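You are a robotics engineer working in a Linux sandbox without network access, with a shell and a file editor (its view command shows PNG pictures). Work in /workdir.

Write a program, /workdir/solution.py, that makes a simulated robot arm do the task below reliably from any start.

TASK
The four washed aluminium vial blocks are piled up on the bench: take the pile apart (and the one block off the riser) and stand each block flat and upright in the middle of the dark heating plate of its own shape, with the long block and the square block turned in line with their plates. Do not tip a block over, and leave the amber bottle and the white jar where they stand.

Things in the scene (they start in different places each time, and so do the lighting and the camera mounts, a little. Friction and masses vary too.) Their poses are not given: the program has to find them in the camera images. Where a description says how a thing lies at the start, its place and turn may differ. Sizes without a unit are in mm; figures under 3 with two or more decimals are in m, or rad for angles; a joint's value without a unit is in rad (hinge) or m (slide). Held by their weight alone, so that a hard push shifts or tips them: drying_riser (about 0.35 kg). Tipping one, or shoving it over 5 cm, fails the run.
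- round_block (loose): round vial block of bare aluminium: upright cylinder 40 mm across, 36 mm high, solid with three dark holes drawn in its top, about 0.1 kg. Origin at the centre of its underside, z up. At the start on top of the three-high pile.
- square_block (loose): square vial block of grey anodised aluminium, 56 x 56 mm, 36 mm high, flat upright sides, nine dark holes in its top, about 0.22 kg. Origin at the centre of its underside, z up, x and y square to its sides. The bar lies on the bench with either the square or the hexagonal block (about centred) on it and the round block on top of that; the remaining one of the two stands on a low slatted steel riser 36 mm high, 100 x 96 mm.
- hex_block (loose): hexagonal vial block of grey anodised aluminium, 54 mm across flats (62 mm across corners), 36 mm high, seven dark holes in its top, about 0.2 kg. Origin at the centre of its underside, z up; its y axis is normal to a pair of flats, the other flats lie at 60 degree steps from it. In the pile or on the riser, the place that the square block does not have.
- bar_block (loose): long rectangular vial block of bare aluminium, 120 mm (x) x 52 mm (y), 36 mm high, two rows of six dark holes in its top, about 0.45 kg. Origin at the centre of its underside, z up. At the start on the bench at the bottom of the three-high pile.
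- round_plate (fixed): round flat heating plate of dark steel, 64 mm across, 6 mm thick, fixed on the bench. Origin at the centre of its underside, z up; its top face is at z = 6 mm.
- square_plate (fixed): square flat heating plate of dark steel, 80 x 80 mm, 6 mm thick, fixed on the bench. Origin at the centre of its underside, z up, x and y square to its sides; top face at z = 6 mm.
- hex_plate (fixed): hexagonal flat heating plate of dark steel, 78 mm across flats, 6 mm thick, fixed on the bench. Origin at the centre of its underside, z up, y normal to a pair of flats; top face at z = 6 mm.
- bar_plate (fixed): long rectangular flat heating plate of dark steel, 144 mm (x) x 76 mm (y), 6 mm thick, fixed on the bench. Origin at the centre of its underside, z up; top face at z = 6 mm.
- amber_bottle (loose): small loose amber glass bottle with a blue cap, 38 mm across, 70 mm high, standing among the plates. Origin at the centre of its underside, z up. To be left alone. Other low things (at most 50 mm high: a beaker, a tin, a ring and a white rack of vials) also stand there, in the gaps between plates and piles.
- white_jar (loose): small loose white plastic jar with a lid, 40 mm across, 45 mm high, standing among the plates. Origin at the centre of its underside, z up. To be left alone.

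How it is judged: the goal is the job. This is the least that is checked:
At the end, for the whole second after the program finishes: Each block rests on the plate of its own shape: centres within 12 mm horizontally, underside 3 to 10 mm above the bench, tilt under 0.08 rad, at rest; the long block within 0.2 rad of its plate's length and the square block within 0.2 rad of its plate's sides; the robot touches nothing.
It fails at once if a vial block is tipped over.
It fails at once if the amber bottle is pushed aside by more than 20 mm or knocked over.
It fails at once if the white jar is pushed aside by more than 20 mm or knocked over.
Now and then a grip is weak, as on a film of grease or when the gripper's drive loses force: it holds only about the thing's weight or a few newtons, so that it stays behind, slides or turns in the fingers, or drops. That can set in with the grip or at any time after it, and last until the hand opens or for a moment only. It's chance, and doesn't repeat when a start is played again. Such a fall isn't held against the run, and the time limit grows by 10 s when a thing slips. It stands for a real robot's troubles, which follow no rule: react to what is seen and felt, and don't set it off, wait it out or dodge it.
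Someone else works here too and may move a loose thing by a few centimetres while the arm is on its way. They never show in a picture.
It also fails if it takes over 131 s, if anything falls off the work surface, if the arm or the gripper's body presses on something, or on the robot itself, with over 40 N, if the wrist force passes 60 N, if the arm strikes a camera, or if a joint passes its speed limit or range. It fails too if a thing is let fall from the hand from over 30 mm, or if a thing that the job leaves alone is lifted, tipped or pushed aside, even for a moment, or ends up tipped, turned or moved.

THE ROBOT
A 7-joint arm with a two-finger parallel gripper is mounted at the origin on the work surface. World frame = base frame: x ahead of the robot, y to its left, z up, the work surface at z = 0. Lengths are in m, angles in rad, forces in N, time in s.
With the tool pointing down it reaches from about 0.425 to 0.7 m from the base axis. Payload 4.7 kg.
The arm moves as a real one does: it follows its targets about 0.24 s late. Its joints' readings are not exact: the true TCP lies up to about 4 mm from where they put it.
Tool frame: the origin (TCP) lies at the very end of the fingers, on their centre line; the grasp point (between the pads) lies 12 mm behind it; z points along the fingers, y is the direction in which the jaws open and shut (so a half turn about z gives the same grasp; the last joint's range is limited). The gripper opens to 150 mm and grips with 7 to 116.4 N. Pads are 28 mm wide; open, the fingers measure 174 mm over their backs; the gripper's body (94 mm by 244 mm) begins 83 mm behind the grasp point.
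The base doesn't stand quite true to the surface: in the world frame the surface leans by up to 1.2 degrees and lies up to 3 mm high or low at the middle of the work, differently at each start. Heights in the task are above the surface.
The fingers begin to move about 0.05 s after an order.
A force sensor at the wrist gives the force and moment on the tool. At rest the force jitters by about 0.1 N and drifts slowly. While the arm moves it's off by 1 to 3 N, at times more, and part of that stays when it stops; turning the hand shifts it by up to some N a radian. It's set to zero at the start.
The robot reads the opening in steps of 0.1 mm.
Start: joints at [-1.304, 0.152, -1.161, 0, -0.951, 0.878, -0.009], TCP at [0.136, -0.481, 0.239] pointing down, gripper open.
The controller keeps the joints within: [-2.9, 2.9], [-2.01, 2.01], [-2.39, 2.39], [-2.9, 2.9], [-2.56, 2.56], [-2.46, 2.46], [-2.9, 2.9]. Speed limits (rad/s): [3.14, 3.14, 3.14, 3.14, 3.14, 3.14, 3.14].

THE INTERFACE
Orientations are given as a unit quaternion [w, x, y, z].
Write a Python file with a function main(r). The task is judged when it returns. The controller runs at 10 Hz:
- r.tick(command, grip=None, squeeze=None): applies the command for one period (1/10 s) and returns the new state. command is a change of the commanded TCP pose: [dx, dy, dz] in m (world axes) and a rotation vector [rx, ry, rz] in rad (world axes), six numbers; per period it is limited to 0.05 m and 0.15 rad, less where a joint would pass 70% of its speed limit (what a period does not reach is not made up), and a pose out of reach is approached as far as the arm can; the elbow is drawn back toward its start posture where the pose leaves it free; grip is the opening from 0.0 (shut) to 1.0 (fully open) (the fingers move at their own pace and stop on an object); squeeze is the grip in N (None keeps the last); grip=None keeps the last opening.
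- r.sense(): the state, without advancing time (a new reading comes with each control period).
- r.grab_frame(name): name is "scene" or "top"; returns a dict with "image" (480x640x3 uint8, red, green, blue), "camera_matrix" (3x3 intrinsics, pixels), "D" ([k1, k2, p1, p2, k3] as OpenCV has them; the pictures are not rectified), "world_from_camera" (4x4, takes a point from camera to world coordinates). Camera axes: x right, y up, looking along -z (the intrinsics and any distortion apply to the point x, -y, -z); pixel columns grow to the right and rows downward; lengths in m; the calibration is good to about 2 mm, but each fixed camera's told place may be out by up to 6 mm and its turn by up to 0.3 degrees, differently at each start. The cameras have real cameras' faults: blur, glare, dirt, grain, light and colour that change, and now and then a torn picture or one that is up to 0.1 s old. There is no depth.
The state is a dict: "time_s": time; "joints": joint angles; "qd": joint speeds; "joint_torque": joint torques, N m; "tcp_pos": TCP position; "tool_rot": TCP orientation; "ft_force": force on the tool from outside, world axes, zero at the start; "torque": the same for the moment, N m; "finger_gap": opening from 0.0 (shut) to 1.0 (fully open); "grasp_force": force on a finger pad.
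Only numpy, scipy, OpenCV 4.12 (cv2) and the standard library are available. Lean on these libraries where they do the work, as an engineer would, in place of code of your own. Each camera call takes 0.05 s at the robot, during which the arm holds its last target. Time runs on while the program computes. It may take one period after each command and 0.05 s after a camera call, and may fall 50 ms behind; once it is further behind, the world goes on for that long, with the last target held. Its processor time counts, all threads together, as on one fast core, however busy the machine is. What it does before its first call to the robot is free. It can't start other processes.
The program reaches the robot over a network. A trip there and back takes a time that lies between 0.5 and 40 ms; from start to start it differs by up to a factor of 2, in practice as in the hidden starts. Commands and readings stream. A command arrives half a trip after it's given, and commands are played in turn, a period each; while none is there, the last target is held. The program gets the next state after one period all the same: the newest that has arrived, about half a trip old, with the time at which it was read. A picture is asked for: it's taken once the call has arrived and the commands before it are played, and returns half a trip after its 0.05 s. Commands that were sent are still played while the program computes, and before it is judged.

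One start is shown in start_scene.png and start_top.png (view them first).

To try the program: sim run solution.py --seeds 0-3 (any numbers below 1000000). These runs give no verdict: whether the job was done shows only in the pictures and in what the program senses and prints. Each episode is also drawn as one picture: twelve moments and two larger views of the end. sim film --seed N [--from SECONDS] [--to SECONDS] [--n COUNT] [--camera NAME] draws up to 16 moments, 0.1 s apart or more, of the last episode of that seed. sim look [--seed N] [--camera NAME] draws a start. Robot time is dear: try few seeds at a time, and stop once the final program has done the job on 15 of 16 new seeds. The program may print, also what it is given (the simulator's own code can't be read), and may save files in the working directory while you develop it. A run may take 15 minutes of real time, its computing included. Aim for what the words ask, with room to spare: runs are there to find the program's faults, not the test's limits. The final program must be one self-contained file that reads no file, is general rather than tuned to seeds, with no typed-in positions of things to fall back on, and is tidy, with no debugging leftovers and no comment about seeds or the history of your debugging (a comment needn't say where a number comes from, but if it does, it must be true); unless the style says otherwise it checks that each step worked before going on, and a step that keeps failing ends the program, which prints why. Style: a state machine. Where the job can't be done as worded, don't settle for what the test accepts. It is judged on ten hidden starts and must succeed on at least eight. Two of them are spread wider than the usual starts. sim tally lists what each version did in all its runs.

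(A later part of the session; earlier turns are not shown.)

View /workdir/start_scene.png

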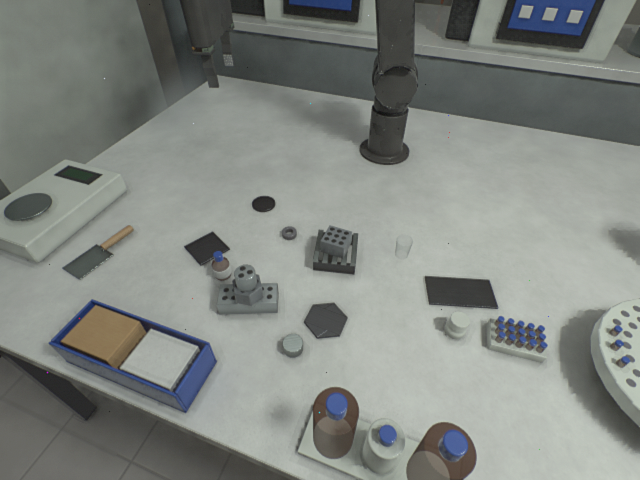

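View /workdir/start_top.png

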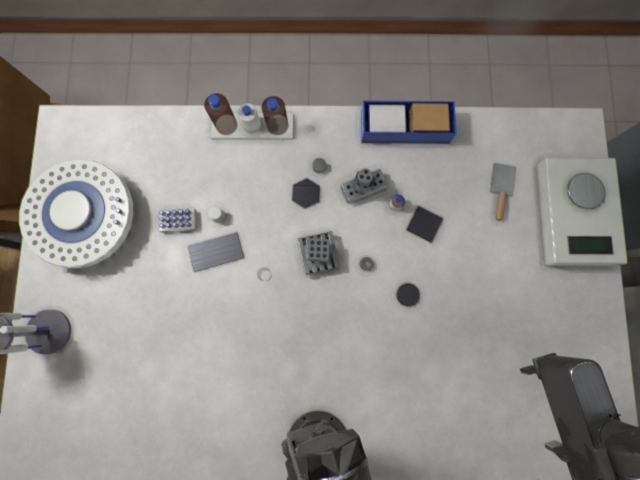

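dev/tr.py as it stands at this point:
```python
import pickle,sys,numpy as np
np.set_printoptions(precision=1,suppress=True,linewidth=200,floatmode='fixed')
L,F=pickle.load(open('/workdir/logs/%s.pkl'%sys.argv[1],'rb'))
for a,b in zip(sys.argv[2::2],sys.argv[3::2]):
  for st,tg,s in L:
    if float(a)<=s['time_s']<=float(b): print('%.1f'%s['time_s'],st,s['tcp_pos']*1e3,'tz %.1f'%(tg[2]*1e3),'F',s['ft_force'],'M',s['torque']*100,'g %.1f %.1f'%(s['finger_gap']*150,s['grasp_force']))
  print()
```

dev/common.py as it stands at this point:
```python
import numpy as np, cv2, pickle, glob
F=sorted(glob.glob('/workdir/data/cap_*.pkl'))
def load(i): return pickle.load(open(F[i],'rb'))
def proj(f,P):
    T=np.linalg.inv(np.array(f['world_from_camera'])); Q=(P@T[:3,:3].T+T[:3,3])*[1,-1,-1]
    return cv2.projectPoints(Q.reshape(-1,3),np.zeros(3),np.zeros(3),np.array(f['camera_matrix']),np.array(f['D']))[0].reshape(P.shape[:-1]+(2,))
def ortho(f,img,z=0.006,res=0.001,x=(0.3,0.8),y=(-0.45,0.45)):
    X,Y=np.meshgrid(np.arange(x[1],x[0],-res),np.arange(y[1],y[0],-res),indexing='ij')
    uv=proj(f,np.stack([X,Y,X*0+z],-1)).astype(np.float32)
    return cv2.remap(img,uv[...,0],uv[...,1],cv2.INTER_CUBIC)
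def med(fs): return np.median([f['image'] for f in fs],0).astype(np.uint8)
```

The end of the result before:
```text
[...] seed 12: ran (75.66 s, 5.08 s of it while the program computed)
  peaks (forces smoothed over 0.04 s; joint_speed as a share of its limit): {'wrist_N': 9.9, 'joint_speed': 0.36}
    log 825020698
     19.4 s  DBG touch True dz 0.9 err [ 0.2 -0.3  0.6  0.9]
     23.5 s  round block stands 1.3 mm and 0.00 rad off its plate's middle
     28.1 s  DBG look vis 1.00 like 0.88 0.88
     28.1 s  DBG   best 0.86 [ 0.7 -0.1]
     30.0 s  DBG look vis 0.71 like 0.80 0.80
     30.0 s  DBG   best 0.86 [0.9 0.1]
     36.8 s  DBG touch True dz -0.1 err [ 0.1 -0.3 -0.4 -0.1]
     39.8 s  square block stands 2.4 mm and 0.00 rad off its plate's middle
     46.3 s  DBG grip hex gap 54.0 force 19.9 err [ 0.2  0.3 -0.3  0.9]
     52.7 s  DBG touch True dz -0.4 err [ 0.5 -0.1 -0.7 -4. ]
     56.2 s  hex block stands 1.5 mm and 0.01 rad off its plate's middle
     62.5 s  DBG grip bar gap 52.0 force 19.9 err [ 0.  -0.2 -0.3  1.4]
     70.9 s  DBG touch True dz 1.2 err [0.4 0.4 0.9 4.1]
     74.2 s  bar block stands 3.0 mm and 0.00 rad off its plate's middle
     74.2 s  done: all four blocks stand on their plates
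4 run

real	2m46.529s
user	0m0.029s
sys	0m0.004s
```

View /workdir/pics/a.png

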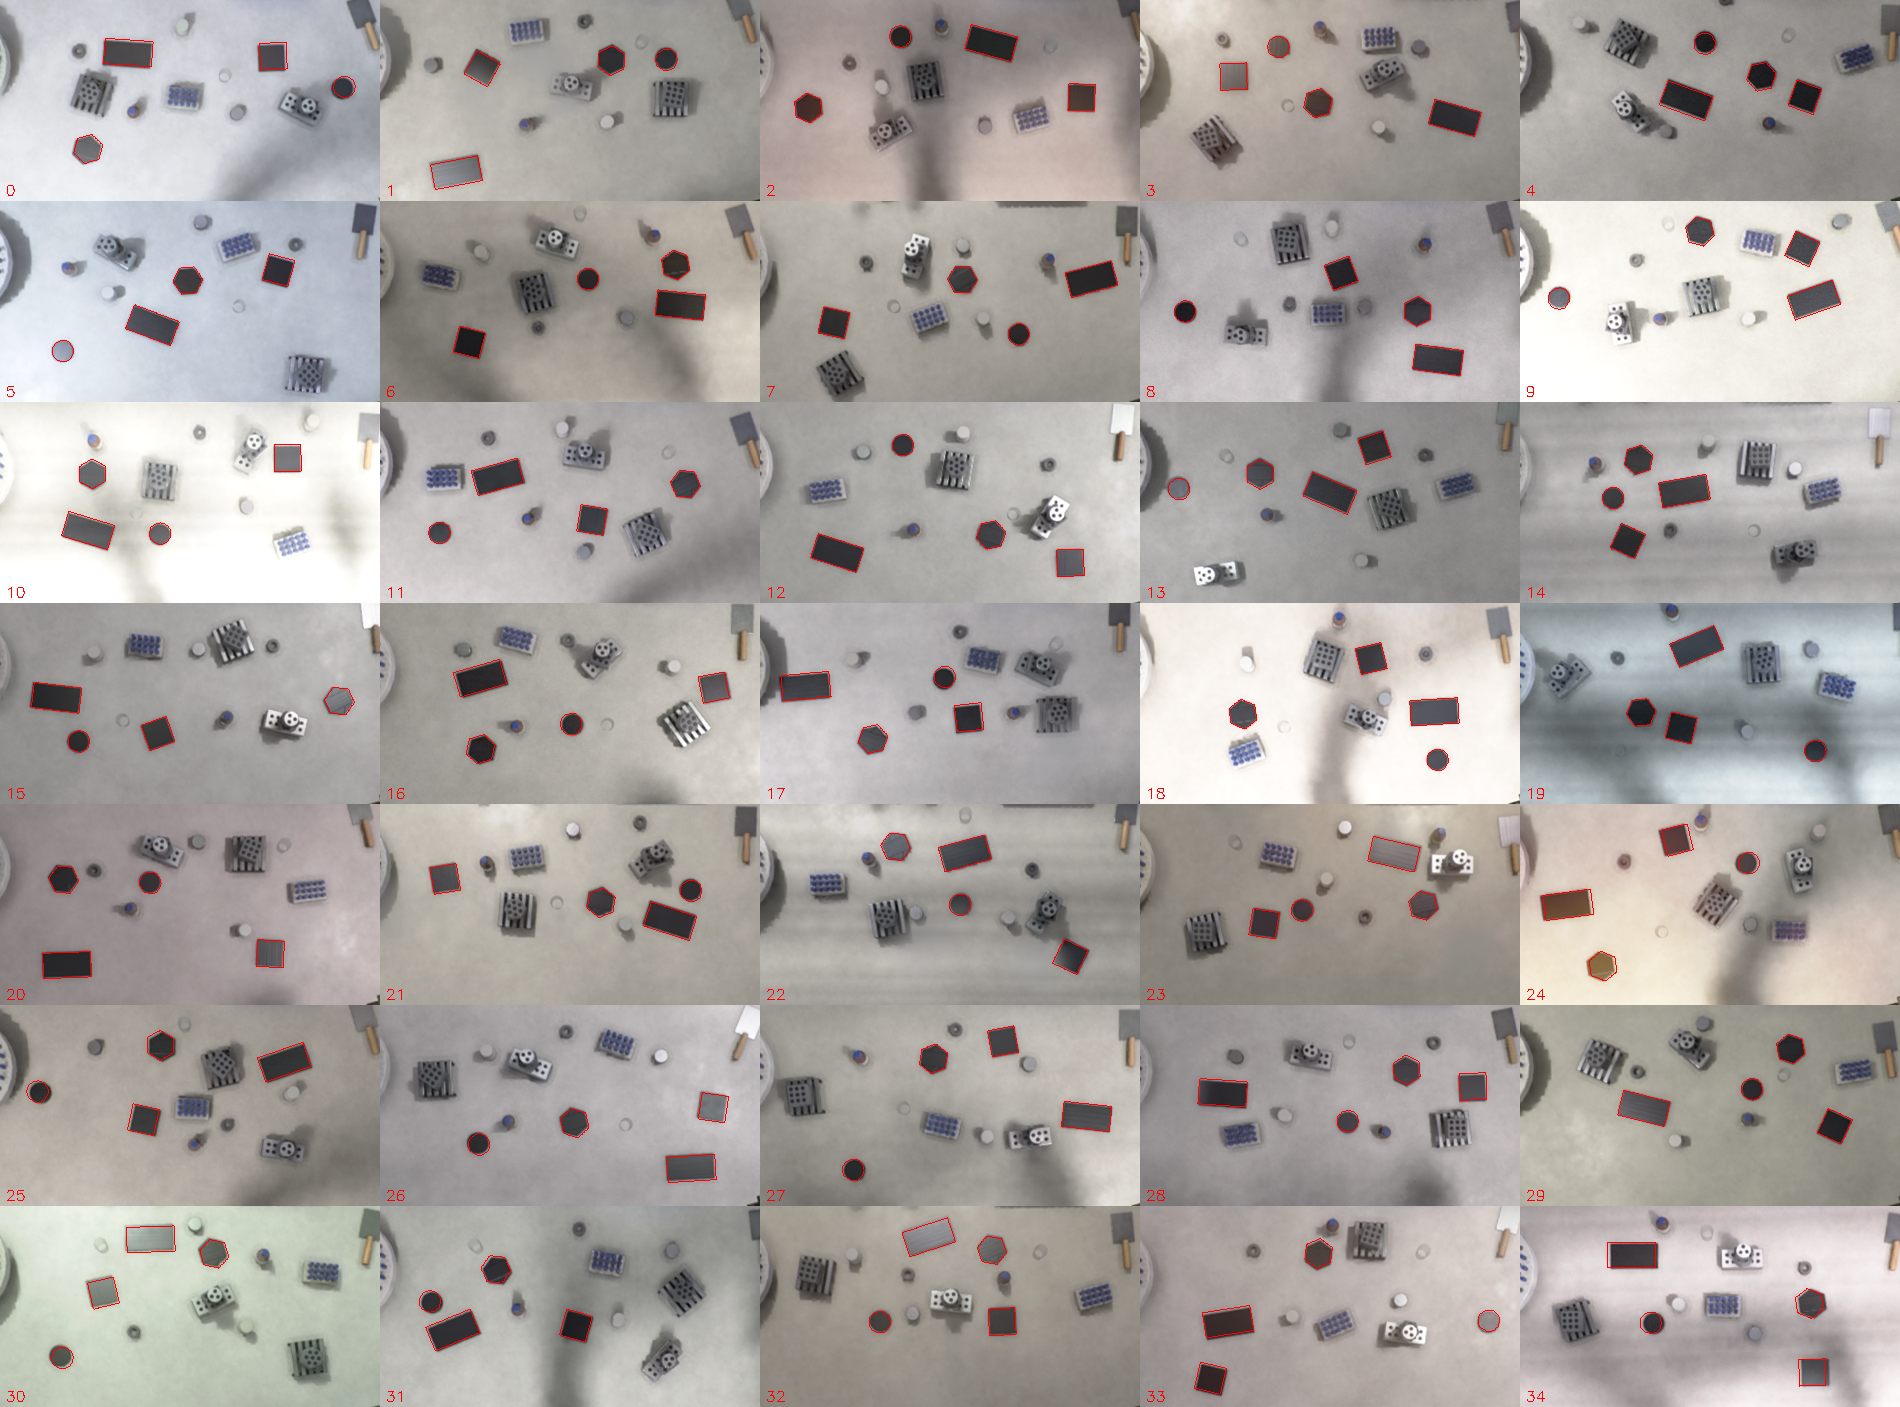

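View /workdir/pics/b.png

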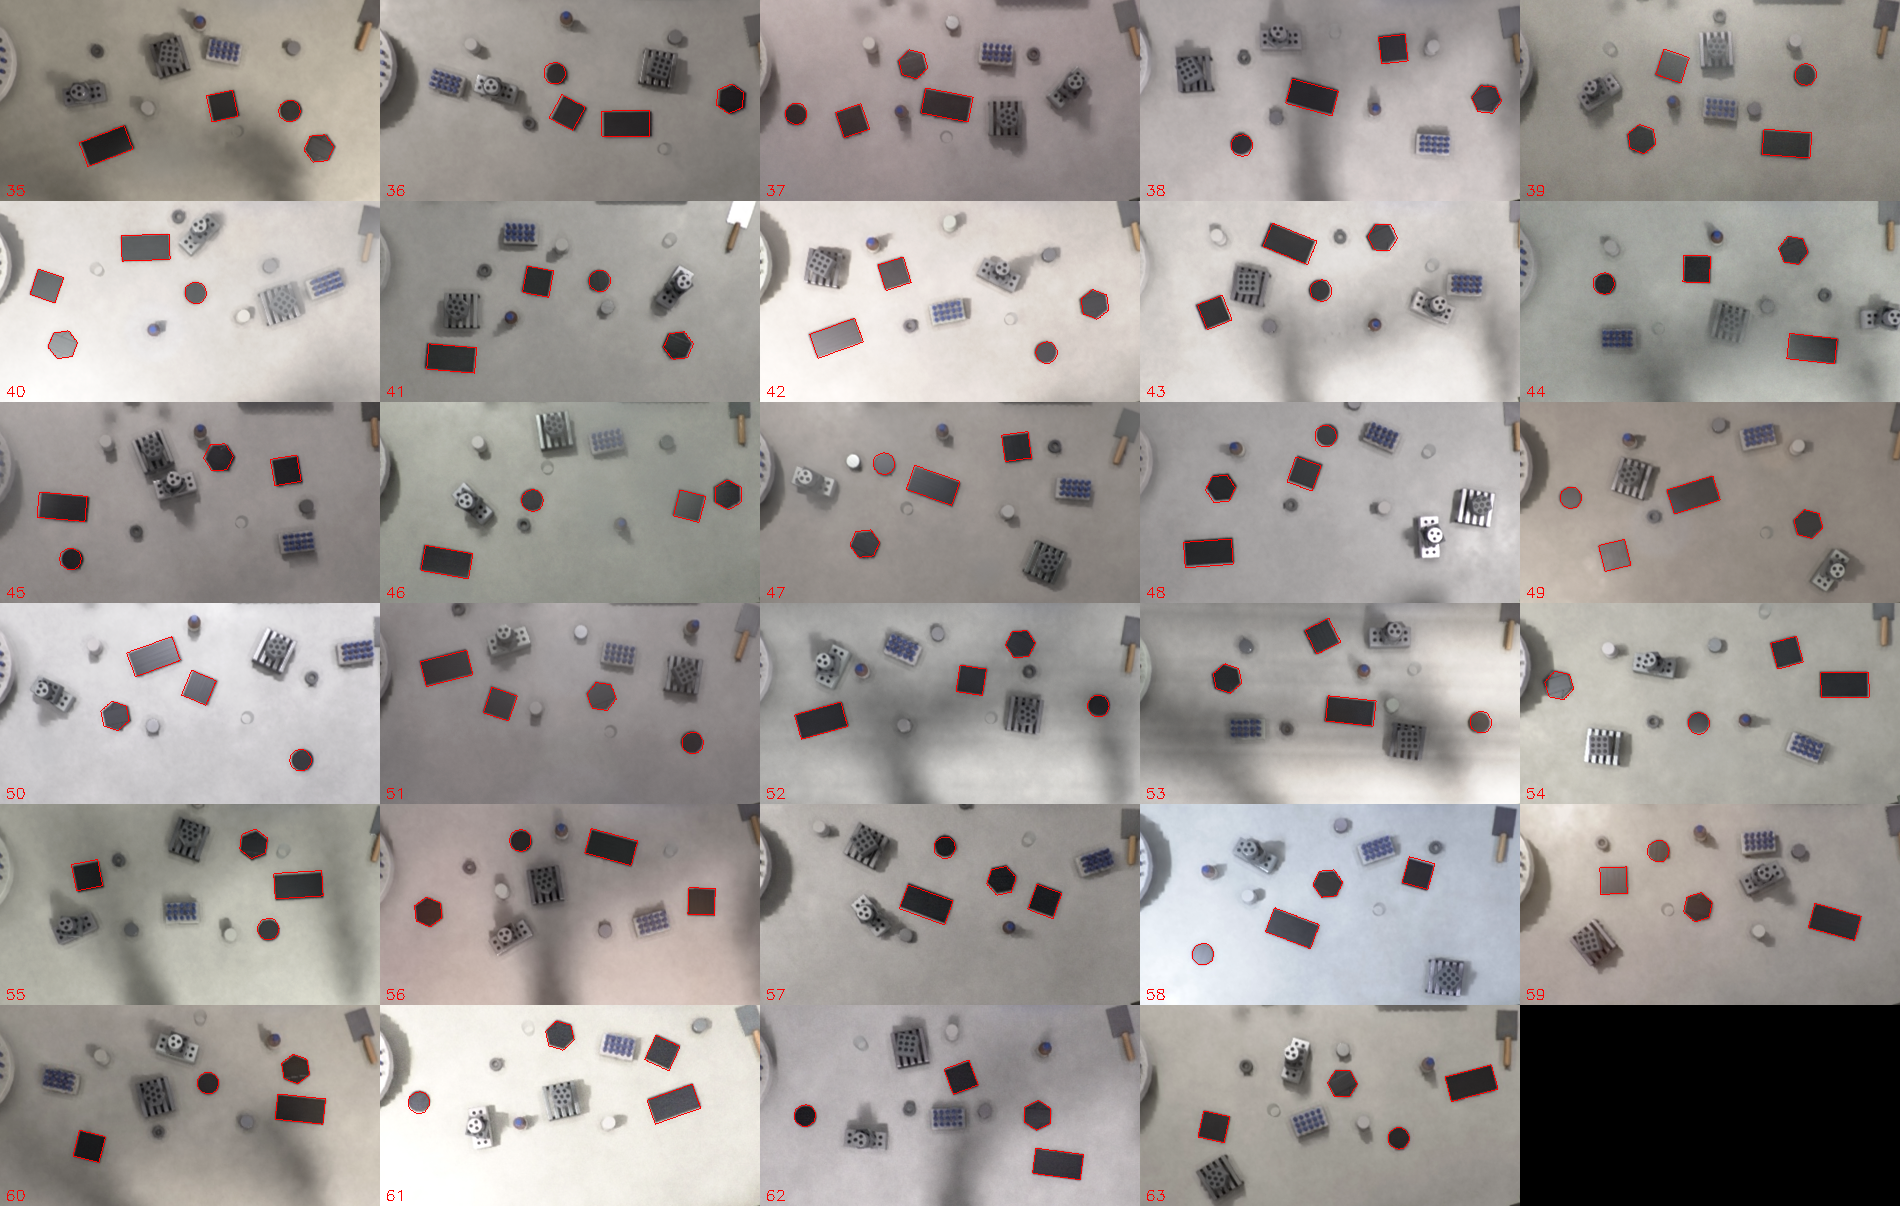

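```bash
cd /workdir; python3 dev/tr.py 825008805 49.6 50.6 80.3 82.6;  python3 dev/tr.py 825270423 29.4 31.2 75.8 77.6; python3 dev/tr.py 440132199 77.2 78.9; cd dev; cat >> v3.py <<'E'
print('carousel',tri((611,311),(116,204)),tri((615,329),(115,214)),tri((602,280),(127,226)))
E
python3 - <<'E'
from common import *
d=load(17)
ims=[np.vstack([ortho(d[n][0],med(d[n]),z=z,res=.001,x=(.4,.8),y=(.45,.75))[:400,:300] for n in d]) for z in (.04,.06,.08,.10,.12)]
cv2.imwrite('/workdir/pics/z.png',np.hstack(ims)[...,::-1])
E
```

View /workdir/pics/z.png

```text
49.7 grip [523.0 105.8  46.5] tz 46.6 F [ 0.6 -0.5  2.6] M [-3.8  0.2  0.3] g 67.7 0.0
49.8 grip [523.0 105.8  46.4] tz 46.6 F [ 0.7 -0.5  2.7] M [-5.5 -1.5  0.4] g 62.4 0.0
49.9 grip [523.0 105.8  46.4] tz 46.6 F [ 0.6 -0.5  2.7] M [-5.2 -1.6 -1.5] g 57.0 0.0
50.0 grip [523.2 105.9  46.4] tz 46.6 F [ 0.8 -0.4  2.1] M [ 1.6 -5.4  0.9] g 54.0 20.0
50.1 grip [523.2 105.9  46.4] tz 46.6 F [ 0.7 -0.4  2.6] M [ 3.7 -4.4 -0.1] g 54.0 20.0
50.2 grip [523.1 105.9  46.4] tz 46.6 F [ 0.6 -0.5  2.8] M [ 0.7 -1.8  1.4] g 54.0 5.9
50.3 grip [523.1 105.9  46.4] tz 46.6 F [ 0.7 -0.4  2.8] M [ 4.0 -4.5  1.5] g 54.0 5.2
50.4 withdraw [523.2 105.5  46.4] tz 46.6 F [ 0.5 -0.5  2.7] M [-1.5  1.4  0.4] g 58.8 0.0
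50.5 withdraw [523.2 105.4  46.4] tz 46.6 F [ 0.6 -0.5  2.8] M [-3.4 -0.4  2.1] g 73.1 0.0
50.6 withdraw [523.2 105.4  46.4] tz 46.6 F [ 0.6 -0.4  2.5] M [-2.4 -1.3  1.8] g 75.7 0.0

80.4 descend [665.5  39.8  14.0] tz 10.4 F [ 0.3 -0.2  2.6] M [-1.9 -1.5  0.5] g 74.0 0.0
80.5 descend [665.4  39.8  12.1] tz 10.4 F [-0.0 -0.7  2.4] M [-2.7 -3.5  0.2] g 74.0 0.0
80.6 descend [665.5  39.8  11.1] tz 10.4 F [ 0.3 -0.3  2.4] M [-3.5 -3.3 -0.5] g 74.0 0.0
80.7 grip [665.6  39.8  10.7] tz 10.4 F [-0.1 -0.5  2.5] M [-3.0 -2.5 -2.5] g 70.9 0.0
80.8 grip [665.7  39.8  10.5] tz 10.4 F [ 0.1 -0.4  2.6] M [-2.8 -1.7  0.4] g 65.8 0.0
80.9 grip [665.8  39.8  10.4] tz 10.4 F [ 0.0 -0.4  2.5] M [-1.6 -2.6  0.1] g 60.3 0.0
81.0 grip [665.1  39.8  10.3] tz 10.4 F [ 0.2 -0.9  2.4] M [0.1 0.5 1.0] g 55.0 0.1
81.1 grip [663.8  39.8  10.3] tz 10.4 F [-0.2 -0.3  2.7] M [-2.5  0.8 -0.1] g 52.0 19.9
81.2 grip [664.1  39.6  10.3] tz 10.4 F [-0.6 -0.0  3.3] M [10.7 21.4  1.3] g 52.0 19.9
81.3 grip [664.8  39.3  10.2] tz 10.4 F [-0.3 -0.3  3.0] M [ 4.9 17.8  0.1] g 51.9 20.0
81.4 grip [665.2  39.3  10.2] tz 10.4 F [-0.7 -0.6  3.4] M [ 0.3 28.2  0.5] g 51.9 20.0
81.5 lift [665.5  39.3  10.3] tz 12.9 F [-0.5 -0.4  3.3] M [-2.0 28.9  0.1] g 51.9 20.0
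81.6 lift [665.5  39.3  10.3] tz 15.4 F [ 0.6 -0.4  2.7] M [-0.2 -3.0 -1.1] g 51.9 20.0
81.7 lift [665.5  39.3  10.3] tz 17.9 F [ 0.8 -0.4  3.8] M [-1.8 -4.5  2.1] g 51.9 20.0
81.8 lift [665.5  39.3  10.2] tz 20.4 F [ 0.7 -0.5  4.3] M [-0.8 -3.7  1.1] g 51.9 20.0
81.9 lift [665.0  39.3  10.6] tz 22.9 F [ 1.0 -0.6  0.4] M [ -1.8 -15.2   0.6] g 51.9 20.0
82.0 lift [663.8  39.2  13.2] tz 25.4 F [ 0.1 -0.7  0.3] M [-3.4 -8.6 -0.1] g 51.9 20.0
82.1 lift [663.9  39.2  17.9] tz 28.4 F [-0.4 -0.6  0.9] M [-2.9  0.1  1.2] g 51.9 20.0
82.2 lift [664.0  39.2  22.4] tz 34.4 F [-0.3 -0.3  0.8] M [-0.1  2.6 -0.6] g 51.9 20.0
82.3 lift [664.0  39.2  27.2] tz 43.4 F [-0.2 -0.4 -0.3] M [-3.1  1.0  0.3] g 51.9 20.0
82.4 lift [664.0  39.2  33.6] tz 55.4 F [-0.3 -0.5 -0.1] M [-1.6  1.0 -0.1] g 51.6 20.0
82.5 lift [664.9  39.2  43.0] tz 67.4 F [ 0.4 -0.7  1.6] M [-3.7 -4.1  0.1] g 47.7 0.0
82.6 withdraw [666.0  39.3  53.8] tz 67.4 F [-0.6 -0.6  3.2] M [-3.6 -3.7 -1.2] g 52.0 0.0

29.4 grip [ 403.1 -219.1   47.5] tz 47.5 F [-0.2 -0.4  0.0] M [ 0.3  0.5 -1.3] g 69.7 0.0
29.5 grip [ 403.1 -219.1   47.4] tz 47.5 F [-0.1 -0.4 -0.0] M [ 2.1 -0.2 -1.6] g 64.4 0.0
29.6 grip [ 403.1 -219.1   47.4] tz 47.5 F [-0.3 -0.4  0.1] M [-0.0 -0.1 -1.6] g 59.0 0.0
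29.7 grip [ 403.1 -219.2   47.3] tz 47.5 F [-0.6 -0.6  0.4] M [-12.5   9.1  -0.9] g 55.9 20.0
29.8 grip [ 403.1 -219.2   47.3] tz 47.5 F [-0.3 -0.2  0.6] M [ 0.1  4.2 -1.4] g 55.9 20.0
29.9 grip [ 403.1 -219.2   47.3] tz 47.5 F [-0.5 -0.4  0.6] M [-2.1  4.5 -0.0] g 55.9 9.2
30.0 grip [ 403.1 -219.2   47.3] tz 47.5 F [-0.4 -0.4  0.7] M [-0.7  3.0 -0.8] g 56.0 7.9
30.1 lift [ 403.1 -219.2   47.3] tz 50.0 F [-0.4 -0.4  0.7] M [-1.4  2.7  0.2] g 56.0 7.8
30.2 lift [ 403.1 -219.2   47.3] tz 52.5 F [-0.5 -0.4  0.7] M [-1.5  4.9  0.4] g 56.0 7.8
30.3 lift [ 403.1 -219.2   47.3] tz 55.0 F [-0.1 -0.5  0.3] M [-7.1 -4.4 -0.9] g 56.0 7.8
30.4 lift [ 402.2 -218.7   47.3] tz 57.5 F [-0.1 -0.3 -0.4] M [-9.2 -3.8  0.5] g 56.0 7.8
30.5 lift [ 400.0 -217.5   49.0] tz 60.0 F [-0.5 -0.3 -1.3] M [-6.2  6.3 -1.3] g 56.0 7.8
30.6 lift [ 400.7 -217.8   53.3] tz 62.5 F [-0.1  0.3 -0.8] M [ 4.1 -0.5 -2.3] g 56.0 7.8
30.7 lift [ 401.8 -218.5   57.2] tz 65.5 F [ 0.1  0.1 -0.5] M [ 3.6 -0.7 -1.7] g 56.0 7.8
30.8 lift [ 402.4 -218.7   60.8] tz 71.5 F [ 0.1 -0.1 -0.6] M [ 5.4 -1.7  0.5] g 55.9 7.8
30.9 lift [ 402.7 -218.6   65.0] tz 80.5 F [-0.4 -0.5 -1.4] M [-6.7  2.4 -1.1] g 55.9 7.8
31.0 lift [ 402.9 -218.7   71.2] tz 90.2 F [-0.6 -0.3 -1.2] M [-4.0  4.4 -0.9] g 55.9 7.8
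31.1 lift [ 403.3 -218.9   79.2] tz 97.0 F [ 0.6  0.4 -0.6] M [ 1.4 -0.5 -1.2] g 52.1 0.0
31.2 withdraw [ 403.8 -219.1   87.1] tz 97.0 F [-0.1 -0.1  0.2] M [-1.1  0.3 -2.4] g 56.2 0.0

75.8 grip [630.8 -38.3  11.5] tz 11.0 F [ 0.1 -0.3  0.2] M [-3.7 -0.5 -1.7] g 65.8 0.0
75.9 grip [630.8 -38.1  11.4] tz 11.0 F [ 0.1 -0.1  0.2] M [-2.1  1.0  0.3] g 60.3 0.0
76.0 grip [630.5 -37.9  11.4] tz 11.0 F [-0.2  0.2  0.2] M [ 1.0  3.2 -3.4] g 55.0 0.0
76.1 grip [629.3 -37.8  11.4] tz 11.0 F [-0.2 -0.3  0.1] M [-4.5  2.4 -0.6] g 51.9 20.0
76.2 grip [629.3 -37.8  11.4] tz 11.0 F [-0.4 -0.1  0.1] M [-1.8  1.9  1.6] g 51.9 20.0
76.3 grip [629.4 -37.8  11.4] tz 11.0 F [-0.1 -0.1  0.1] M [2.2 5.6 0.0] g 52.0 16.9
76.4 grip [629.4 -37.8  11.4] tz 11.0 F [-1.2 -0.2  0.8] M [ 0.9 29.9 -1.3] g 52.0 16.4
76.5 lift [629.9 -37.9  11.3] tz 13.5 F [-0.7 -0.3  0.5] M [-0.6 31.9 -0.9] g 52.0 16.4
76.6 lift [629.9 -37.9  11.3] tz 16.0 F [-0.7 -0.2  0.6] M [ 1.3 33.7 -0.1] g 52.0 16.4
76.7 lift [629.9 -37.9  11.3] tz 18.5 F [-0.8 -0.2  0.6] M [ 0.5 32.6 -1.8] g 52.0 16.4
76.8 lift [629.9 -37.9  11.3] tz 21.0 F [ 0.6 -0.3  0.4] M [-2.3 -1.3 -0.4] g 52.0 16.4
76.9 lift [629.9 -37.9  11.4] tz 23.5 F [ 0.5 -0.3 -2.1] M [-3.2 -1.9 -0.8] g 52.0 16.4
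77.0 lift [629.9 -37.9  14.8] tz 26.0 F [ 0.2 -0.4 -2.1] M [-1.6  5.5 -0.2] g 52.0 16.4
77.1 lift [630.0 -37.9  19.9] tz 29.0 F [-0.1 -0.4 -1.5] M [-1.4  5.8 -1.8] g 51.9 16.4
77.2 lift [630.0 -37.8  24.0] tz 35.0 F [ 0.1 -0.3 -1.6] M [-2.5  5.3 -0.5] g 51.9 16.4
77.3 lift [630.1 -37.8  28.6] tz 44.0 F [-0.2 -0.5 -2.1] M [-1.0  2.8 -1.3] g 51.9 16.4
77.4 lift [630.1 -37.8  34.9] tz 56.0 F [ 0.0 -0.5 -2.0] M [-1.3  4.6  0.0] g 51.6 16.3
77.5 lift [630.4 -37.9  44.1] tz 68.0 F [-0.3 -0.9 -0.7] M [-1.6  0.7 -0.9] g 47.7 0.0
77.6 withdraw [631.3 -37.9  54.7] tz 68.0 F [ 0.1 -0.9  0.7] M [-3.6  3.7 -0.8] g 52.0 0.0

77.3 grip [426.1 263.2  13.6] tz 13.6 F [ 0.2 -0.5  2.6] M [-4.0 -8.6 -0.3] g 60.3 0.0
77.4 grip [426.1 263.2  13.5] tz 13.6 F [ 0.2 -0.4  2.6] M [-6.5 -6.1  1.9] g 55.0 0.0
77.5 grip [425.9 262.9  13.5] tz 13.6 F [ 0.4 -0.6  2.9] M [-19.9 -13.8  -1.3] g 51.9 24.0
77.6 grip [425.9 262.9  13.5] tz 13.6 F [ 0.4 -0.7  2.7] M [-23.8 -15.7   1.2] g 51.9 24.0
77.7 grip [425.8 262.9  13.5] tz 13.6 F [ 0.3 -0.6  2.6] M [-18.9 -11.0   3.8] g 51.9 23.2
77.8 grip [425.8 262.9  13.5] tz 13.6 F [ 0.3 -0.7  2.9] M [-26.7 -16.3   3.7] g 51.9 23.0
77.9 lift [425.9 262.9  13.5] tz 16.1 F [ 0.3 -0.5  2.8] M [-21.6 -14.3   3.1] g 51.9 23.0
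78.0 lift [425.9 262.9  13.5] tz 18.6 F [ 0.4 -0.8  2.8] M [-22.2 -14.6   3.0] g 51.9 23.0
78.1 lift [425.9 262.9  13.5] tz 21.1 F [ 0.5 -0.6  2.7] M [-22.8 -16.0   2.6] g 51.9 23.0
78.2 lift [425.9 262.9  13.5] tz 23.6 F [ 0.8 -0.4  1.9] M [-20.0 -20.1   2.5] g 51.9 23.0
78.3 lift [425.1 262.6  14.8] tz 26.1 F [0.6 0.3 0.0] M [ -1.2 -11.7  -0.3] g 51.9 23.0
78.4 lift [424.4 262.2  18.7] tz 28.6 F [ 0.2 -0.2  0.4] M [-9.4 -7.3  2.0] g 51.9 23.0
78.5 lift [424.7 262.4  23.0] tz 31.6 F [ 0.8 -0.4  0.3] M [-13.5  -6.4   0.2] g 51.9 23.0
78.6 lift [424.8 262.4  26.7] tz 37.6 F [ 0.3 -0.9 -0.3] M [-14.7  -8.2   1.0] g 51.9 23.0
78.7 lift [424.8 262.4  31.1] tz 46.6 F [ 0.5 -1.3 -0.5] M [-14.9  -7.7  -0.6] g 51.8 23.0
78.8 lift [424.7 262.3  37.6] tz 58.6 F [ 0.7 -0.9  2.1] M [-11.3  -9.4   0.4] g 48.8 0.0
78.9 withdraw [425.7 263.0  46.4] tz 58.6 F [ 0.2 -0.4  2.6] M [-3.0 -5.5 -0.3] g 52.4 0.0
```

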